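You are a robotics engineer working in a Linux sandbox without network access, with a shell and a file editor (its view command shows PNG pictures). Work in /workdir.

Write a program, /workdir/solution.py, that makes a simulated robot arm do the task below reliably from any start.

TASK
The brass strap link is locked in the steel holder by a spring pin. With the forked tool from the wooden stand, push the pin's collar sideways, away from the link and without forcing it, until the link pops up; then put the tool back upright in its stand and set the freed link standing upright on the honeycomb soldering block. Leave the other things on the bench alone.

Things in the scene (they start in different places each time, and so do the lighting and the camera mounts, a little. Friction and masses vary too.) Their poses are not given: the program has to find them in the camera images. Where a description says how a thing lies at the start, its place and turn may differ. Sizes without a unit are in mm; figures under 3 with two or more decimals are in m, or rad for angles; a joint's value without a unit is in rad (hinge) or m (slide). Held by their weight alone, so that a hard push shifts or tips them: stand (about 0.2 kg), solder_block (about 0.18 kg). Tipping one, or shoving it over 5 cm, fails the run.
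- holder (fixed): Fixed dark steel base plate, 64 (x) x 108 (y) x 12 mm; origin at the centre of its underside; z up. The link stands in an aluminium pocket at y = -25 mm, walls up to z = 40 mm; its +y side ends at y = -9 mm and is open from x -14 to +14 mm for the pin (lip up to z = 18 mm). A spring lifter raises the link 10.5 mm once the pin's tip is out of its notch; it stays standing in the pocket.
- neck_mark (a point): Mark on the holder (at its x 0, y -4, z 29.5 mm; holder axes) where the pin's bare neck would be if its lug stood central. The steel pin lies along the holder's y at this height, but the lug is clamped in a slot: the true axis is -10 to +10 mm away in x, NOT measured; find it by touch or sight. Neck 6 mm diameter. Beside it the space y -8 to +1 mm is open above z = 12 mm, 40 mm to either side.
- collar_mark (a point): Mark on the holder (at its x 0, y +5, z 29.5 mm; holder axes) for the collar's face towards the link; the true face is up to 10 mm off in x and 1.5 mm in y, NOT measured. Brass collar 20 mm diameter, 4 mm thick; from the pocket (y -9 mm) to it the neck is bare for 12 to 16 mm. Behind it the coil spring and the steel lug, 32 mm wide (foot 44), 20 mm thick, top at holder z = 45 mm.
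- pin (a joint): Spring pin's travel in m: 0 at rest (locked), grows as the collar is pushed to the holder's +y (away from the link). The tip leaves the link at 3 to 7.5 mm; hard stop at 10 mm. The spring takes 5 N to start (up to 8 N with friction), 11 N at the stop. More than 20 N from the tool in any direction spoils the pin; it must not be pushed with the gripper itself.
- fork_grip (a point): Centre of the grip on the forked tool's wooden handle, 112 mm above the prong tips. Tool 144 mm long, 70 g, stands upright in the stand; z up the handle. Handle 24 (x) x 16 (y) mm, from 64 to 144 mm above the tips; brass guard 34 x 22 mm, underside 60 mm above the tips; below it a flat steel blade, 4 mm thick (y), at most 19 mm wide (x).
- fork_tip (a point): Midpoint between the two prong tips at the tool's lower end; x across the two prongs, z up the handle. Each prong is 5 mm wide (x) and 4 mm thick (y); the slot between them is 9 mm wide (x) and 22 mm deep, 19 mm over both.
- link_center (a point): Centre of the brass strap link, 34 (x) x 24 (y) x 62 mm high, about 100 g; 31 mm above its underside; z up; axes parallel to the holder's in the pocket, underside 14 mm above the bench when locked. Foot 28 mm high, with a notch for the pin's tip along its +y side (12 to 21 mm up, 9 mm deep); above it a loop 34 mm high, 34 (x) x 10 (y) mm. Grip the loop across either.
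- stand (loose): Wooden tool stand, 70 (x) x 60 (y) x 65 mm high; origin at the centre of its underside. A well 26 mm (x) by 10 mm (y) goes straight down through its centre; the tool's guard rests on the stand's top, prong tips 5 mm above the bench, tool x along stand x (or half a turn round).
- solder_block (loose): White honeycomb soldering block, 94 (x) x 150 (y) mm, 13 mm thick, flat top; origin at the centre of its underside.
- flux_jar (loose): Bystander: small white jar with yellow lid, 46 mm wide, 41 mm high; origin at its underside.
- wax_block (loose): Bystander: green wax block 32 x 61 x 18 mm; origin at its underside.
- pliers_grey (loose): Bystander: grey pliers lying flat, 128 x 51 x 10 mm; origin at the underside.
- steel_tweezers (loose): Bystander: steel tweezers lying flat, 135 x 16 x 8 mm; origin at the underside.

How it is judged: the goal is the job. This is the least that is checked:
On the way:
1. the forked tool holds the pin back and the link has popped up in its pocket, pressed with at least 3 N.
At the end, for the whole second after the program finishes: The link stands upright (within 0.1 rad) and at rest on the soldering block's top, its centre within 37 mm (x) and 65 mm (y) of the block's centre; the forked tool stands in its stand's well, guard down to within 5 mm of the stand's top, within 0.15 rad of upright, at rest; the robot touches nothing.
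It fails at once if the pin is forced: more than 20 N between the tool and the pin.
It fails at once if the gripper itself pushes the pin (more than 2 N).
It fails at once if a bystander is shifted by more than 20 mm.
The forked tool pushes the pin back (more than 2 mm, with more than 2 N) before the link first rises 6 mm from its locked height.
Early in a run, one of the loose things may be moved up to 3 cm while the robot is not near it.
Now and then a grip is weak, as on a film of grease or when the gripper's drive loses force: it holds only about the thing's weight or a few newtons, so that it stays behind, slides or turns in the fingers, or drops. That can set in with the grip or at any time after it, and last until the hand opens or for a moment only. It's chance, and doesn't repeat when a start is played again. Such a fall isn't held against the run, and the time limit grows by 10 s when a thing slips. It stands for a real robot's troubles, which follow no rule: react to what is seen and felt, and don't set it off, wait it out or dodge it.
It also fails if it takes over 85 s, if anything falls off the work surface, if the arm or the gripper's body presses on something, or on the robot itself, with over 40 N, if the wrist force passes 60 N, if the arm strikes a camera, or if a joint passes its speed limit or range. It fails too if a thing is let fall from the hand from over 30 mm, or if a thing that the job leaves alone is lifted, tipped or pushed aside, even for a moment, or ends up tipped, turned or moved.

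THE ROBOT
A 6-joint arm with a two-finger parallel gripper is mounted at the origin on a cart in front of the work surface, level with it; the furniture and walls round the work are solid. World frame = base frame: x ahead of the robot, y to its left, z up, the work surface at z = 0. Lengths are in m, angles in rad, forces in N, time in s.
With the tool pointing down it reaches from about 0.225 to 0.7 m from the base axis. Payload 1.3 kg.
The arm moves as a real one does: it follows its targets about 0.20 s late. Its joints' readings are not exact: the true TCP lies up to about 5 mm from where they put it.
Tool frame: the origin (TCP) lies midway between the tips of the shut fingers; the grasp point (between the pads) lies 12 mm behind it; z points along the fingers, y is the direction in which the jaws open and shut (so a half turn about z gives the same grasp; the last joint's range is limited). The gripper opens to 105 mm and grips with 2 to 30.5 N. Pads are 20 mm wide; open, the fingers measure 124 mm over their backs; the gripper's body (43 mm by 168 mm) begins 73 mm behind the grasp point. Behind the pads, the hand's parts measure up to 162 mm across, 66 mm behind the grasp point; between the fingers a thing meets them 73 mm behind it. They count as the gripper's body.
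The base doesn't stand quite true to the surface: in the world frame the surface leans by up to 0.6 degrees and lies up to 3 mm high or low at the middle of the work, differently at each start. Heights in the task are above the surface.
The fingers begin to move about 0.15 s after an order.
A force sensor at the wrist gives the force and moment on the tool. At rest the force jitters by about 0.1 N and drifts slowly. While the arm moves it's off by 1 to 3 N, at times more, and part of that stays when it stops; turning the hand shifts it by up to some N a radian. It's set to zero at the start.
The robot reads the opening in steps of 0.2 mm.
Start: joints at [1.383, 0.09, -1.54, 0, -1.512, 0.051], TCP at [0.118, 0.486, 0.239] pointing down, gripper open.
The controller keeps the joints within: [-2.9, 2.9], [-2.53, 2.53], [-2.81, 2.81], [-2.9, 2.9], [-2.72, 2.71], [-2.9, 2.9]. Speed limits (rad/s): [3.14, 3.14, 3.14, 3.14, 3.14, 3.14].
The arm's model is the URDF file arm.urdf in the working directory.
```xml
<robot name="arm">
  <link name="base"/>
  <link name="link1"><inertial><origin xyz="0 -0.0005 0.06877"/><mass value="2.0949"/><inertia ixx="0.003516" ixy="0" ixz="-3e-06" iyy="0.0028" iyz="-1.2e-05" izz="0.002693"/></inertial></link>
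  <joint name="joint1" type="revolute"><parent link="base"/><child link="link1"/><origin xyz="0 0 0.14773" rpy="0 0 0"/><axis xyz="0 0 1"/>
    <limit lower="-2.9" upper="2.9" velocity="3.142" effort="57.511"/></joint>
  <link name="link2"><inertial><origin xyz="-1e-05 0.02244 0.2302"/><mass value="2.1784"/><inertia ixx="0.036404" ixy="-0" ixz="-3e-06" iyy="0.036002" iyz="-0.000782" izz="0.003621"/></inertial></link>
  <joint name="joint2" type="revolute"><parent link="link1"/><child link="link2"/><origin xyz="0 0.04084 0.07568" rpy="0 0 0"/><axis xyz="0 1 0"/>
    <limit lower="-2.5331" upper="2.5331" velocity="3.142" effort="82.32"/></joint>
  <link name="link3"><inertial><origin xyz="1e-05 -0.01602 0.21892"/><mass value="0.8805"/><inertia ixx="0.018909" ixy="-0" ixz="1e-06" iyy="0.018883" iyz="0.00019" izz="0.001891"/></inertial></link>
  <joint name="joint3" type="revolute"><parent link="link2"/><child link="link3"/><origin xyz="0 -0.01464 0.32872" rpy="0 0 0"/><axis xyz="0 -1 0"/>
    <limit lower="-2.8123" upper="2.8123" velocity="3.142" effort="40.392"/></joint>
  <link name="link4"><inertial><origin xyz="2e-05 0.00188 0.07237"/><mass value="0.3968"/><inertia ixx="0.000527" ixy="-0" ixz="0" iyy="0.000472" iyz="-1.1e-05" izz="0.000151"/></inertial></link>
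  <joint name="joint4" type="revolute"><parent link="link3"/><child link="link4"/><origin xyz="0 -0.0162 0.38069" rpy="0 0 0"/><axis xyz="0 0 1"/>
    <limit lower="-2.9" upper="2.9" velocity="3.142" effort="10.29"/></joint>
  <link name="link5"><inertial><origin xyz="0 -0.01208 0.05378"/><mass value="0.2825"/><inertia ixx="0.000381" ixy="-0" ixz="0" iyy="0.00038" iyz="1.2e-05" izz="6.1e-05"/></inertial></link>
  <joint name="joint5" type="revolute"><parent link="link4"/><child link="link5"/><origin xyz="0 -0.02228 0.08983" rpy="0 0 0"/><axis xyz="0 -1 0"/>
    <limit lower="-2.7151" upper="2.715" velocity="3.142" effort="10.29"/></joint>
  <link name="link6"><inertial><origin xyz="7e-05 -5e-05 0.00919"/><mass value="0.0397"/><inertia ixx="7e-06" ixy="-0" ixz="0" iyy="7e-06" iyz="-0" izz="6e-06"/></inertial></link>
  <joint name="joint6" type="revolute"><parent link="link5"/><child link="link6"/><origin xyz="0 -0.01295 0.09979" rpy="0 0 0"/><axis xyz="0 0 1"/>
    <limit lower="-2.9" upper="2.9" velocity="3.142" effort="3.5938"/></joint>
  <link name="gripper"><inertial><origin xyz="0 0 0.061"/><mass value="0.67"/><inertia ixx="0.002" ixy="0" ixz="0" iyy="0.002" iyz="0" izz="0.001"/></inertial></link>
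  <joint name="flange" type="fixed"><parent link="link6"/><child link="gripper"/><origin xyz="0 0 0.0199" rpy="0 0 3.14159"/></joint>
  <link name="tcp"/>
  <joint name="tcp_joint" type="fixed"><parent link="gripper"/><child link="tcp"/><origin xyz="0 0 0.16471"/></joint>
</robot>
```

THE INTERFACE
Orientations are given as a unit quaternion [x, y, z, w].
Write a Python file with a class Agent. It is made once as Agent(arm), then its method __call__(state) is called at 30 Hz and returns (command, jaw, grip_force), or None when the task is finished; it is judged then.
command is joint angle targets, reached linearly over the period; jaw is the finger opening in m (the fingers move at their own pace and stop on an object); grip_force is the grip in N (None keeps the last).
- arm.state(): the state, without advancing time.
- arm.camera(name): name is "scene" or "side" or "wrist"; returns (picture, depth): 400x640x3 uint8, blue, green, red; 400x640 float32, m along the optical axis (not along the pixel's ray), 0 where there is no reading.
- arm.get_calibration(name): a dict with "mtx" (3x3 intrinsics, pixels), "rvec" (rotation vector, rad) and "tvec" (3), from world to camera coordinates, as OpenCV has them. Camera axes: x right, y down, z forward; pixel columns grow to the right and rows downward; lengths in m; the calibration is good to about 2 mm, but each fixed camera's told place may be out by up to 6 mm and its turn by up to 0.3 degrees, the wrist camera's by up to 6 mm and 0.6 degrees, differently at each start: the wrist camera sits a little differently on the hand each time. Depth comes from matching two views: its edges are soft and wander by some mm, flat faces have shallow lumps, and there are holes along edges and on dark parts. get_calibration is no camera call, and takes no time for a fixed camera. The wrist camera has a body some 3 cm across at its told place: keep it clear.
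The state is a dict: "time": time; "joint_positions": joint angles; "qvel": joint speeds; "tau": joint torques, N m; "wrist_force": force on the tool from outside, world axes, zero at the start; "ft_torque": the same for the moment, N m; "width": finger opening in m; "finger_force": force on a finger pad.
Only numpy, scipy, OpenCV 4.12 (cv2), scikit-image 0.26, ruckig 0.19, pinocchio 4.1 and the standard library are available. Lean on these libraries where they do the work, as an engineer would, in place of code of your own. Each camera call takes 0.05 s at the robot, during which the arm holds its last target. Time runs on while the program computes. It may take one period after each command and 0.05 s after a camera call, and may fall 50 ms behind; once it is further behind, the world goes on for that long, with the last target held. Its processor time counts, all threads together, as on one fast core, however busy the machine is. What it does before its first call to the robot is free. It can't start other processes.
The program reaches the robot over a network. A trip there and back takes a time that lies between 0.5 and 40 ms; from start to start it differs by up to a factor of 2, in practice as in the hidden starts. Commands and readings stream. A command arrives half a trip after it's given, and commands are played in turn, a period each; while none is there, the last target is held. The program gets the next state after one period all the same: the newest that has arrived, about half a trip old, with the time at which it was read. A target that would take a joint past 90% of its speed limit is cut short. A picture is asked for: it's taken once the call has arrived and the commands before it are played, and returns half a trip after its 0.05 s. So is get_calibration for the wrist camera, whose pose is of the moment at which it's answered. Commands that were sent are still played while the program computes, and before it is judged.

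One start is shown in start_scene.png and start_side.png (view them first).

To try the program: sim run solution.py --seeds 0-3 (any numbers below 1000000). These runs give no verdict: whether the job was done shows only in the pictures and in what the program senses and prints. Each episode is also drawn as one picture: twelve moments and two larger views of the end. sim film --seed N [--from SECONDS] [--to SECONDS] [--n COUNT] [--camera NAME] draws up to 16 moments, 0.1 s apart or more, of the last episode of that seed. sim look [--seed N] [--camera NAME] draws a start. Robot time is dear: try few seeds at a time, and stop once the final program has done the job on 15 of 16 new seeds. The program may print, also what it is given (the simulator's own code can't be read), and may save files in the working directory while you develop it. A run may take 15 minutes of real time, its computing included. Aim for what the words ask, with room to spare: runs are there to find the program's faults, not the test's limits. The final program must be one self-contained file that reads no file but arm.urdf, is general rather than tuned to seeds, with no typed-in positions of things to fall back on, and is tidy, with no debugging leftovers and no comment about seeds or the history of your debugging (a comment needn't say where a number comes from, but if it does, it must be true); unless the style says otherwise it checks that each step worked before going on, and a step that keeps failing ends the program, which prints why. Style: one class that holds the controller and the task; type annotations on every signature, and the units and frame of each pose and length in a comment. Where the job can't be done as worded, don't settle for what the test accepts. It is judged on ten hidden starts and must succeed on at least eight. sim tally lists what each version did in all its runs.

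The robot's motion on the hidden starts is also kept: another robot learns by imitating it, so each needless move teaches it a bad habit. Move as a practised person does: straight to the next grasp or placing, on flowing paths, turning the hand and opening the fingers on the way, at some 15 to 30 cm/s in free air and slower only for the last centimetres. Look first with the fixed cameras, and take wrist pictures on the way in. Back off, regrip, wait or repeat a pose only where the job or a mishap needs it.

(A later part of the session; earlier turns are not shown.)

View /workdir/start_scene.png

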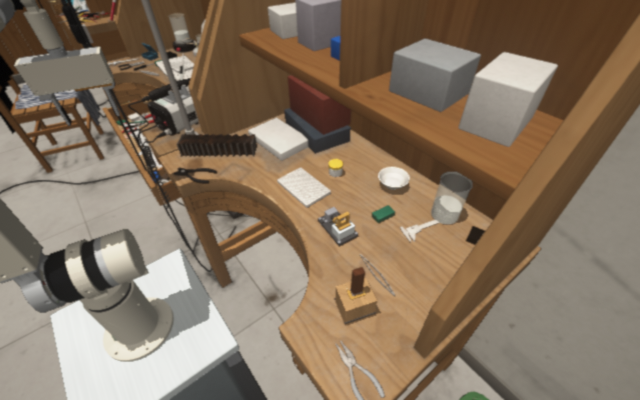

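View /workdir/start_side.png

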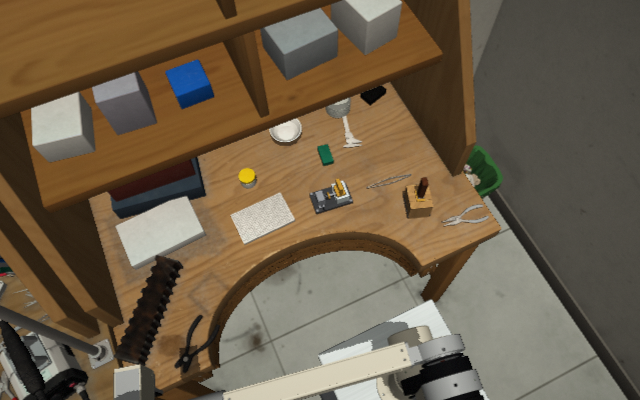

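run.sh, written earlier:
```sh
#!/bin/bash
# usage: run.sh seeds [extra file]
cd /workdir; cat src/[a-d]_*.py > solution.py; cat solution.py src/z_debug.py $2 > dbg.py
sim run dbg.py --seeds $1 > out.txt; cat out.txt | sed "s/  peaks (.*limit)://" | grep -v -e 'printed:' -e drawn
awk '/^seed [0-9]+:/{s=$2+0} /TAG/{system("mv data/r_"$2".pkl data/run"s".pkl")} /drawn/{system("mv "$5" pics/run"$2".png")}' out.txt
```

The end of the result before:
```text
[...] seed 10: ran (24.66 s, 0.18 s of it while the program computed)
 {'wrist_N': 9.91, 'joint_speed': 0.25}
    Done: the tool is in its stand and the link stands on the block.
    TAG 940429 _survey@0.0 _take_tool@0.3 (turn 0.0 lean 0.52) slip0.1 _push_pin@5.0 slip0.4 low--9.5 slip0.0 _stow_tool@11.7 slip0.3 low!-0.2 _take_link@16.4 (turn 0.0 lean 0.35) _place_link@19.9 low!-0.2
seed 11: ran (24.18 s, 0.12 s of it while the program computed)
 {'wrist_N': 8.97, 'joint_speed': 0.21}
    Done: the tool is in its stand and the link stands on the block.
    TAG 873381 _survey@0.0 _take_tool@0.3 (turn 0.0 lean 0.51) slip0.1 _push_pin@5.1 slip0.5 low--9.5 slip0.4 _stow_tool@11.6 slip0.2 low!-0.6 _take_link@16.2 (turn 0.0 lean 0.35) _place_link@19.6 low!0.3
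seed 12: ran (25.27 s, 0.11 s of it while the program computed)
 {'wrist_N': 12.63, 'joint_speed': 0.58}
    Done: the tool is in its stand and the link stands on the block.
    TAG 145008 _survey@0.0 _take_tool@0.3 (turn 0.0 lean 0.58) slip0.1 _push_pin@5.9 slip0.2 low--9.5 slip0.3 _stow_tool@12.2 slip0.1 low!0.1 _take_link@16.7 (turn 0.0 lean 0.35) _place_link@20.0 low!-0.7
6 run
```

```bash
cd /workdir; cat > inj.sh <<'E'
#!/bin/bash
# inj.sh seed step held delay duration extra_jaw force
cat > /tmp/inj.py <<X
def _tamper(s,r):
    t=s.state['time']
    if not hasattr(s,'t0') and '$2' in s.names and s.held=='$3': s.t0=t+$4; s.w0=s.grip_width
    if hasattr(s,'t0') and s.t0<=t<s.t0+$5:
        if r[1]>0.005: s.t0=-99; return r
        return r[0],(s.w0+$6 if $6 else 0),$7
    return r
Agent.tamper=_tamper
X
./run.sh $1 /tmp/inj.py | grep -v '^1 run'
E
chmod +x inj.sh; ./inj.sh 13 _take_tool tool 0 0.35 0.001 30; ./inj.sh 14 _straddle tool 0 20 0 2; ./inj.sh 15 _place_link link 0.6 0.25 0.004 30;  ./inj.sh 16 _push_pin tool 0.55 0.3 0.004 30
```

```text
seed 13: ran (36.96 s, 0.25 s of it while the program computed)
 {'wrist_N': 9.98, 'joint_speed': 0.44}
    6.2 s: 'take tool' failed: the tool has slid in the fingers
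    Done: the tool is in its stand and the link stands on the block.
    TAG 110200 _survey@0.0 _take_tool@0.3 (turn 0.0 lean 0.51) slip21.1 _stow_tool@6.3 low!58.9 low!59.0 low!59.8 low!59.0 low!0.8 _take_tool@14.8 (turn 0.0 lean 0.51) slip0.1 _push_pin@18.2 slip0.1 low--9.5 slip0.2 _stow_tool@24.6 slip0.3 low!0.1 _take_link@28.8 (turn 0.0 lean 0.35) _place_link@31.8 low!0.0
seed 14: ran (39.31 s, 0.28 s of it while the program computed)
 {'wrist_N': 10.44, 'joint_speed': 0.59}
    12.2 s: 'push pin' failed: the link has not popped up
    Done: the tool is in its stand and the link stands on the block.
    TAG 052284 _survey@0.0 _take_tool@0.3 (turn 0.0 lean 0.58) slip0.0 _push_pin@5.1 slip0.1 low--9.5 slip1.6 low!-3.8 slip0.3 _stow_tool@12.3 slip0.4 low!0.3 _take_tool@16.9 (turn 0.0 lean 0.50) slip0.1 _push_pin@20.2 slip0.1 low--9.5 slip0.1 _stow_tool@26.7 slip0.2 low!-0.1 _take_link@31.4 (turn 0.0 lean 0.35) _place_link@34.7 low!0.3
seed 15: ran (26.63 s, 0.79 s of it while the program computed)
 {'wrist_N': 9.57, 'joint_speed': 0.2}
    20.5 s: 'place link' failed: the link has slipped out of the fingers
    22.8 s: 'recover link' failed: no grip on the fallen link leaves room for the hand
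    23.5 s: 'recover link' failed: no grip on the fallen link leaves room for the hand
    24.2 s: 'recover link' failed: no grip on the fallen link leaves room for the hand
    25.1 s: 'recover link' failed: no grip on the fallen link leaves room for the hand
    Giving up: 'recover link' failed 4 times.
    TAG 829295 _survey@0.0 _take_tool@0.3 (turn 0.0 lean 0.52) slip0.0 _push_pin@4.9 slip0.1 low--9.5 slip0.2 _stow_tool@11.4 slip0.1 low!-0.6 _take_link@16.0 (turn 0.0 lean 0.35) _place_link@19.3 _recover_link@20.5 _recover_link@23.0 _recover_link@23.7 _recover_link@24.5
seed 16: ran (12.09 s, 0.1 s of it while the program computed)
 {'wrist_N': 2.07, 'joint_speed': 0.41}
    7.4 s: 'push pin' failed: the tool has slipped out of the fingers
    8.4 s: 'recover tool' failed: the tool is nowhere to be seen
    9.1 s: 'recover tool' failed: the tool is nowhere to be seen
    9.8 s: 'recover tool' failed: the tool is nowhere to be seen
    10.6 s: 'recover tool' failed: the tool is nowhere to be seen
    Giving up: 'recover tool' failed 4 times.
    TAG 003177 _survey@0.0 _take_tool@0.3 (turn 0.0 lean 0.51) slip0.2 _push_pin@6.3 _recover_tool@7.5 _recover_tool@8.6 _recover_tool@9.3 _recover_tool@10.0
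```

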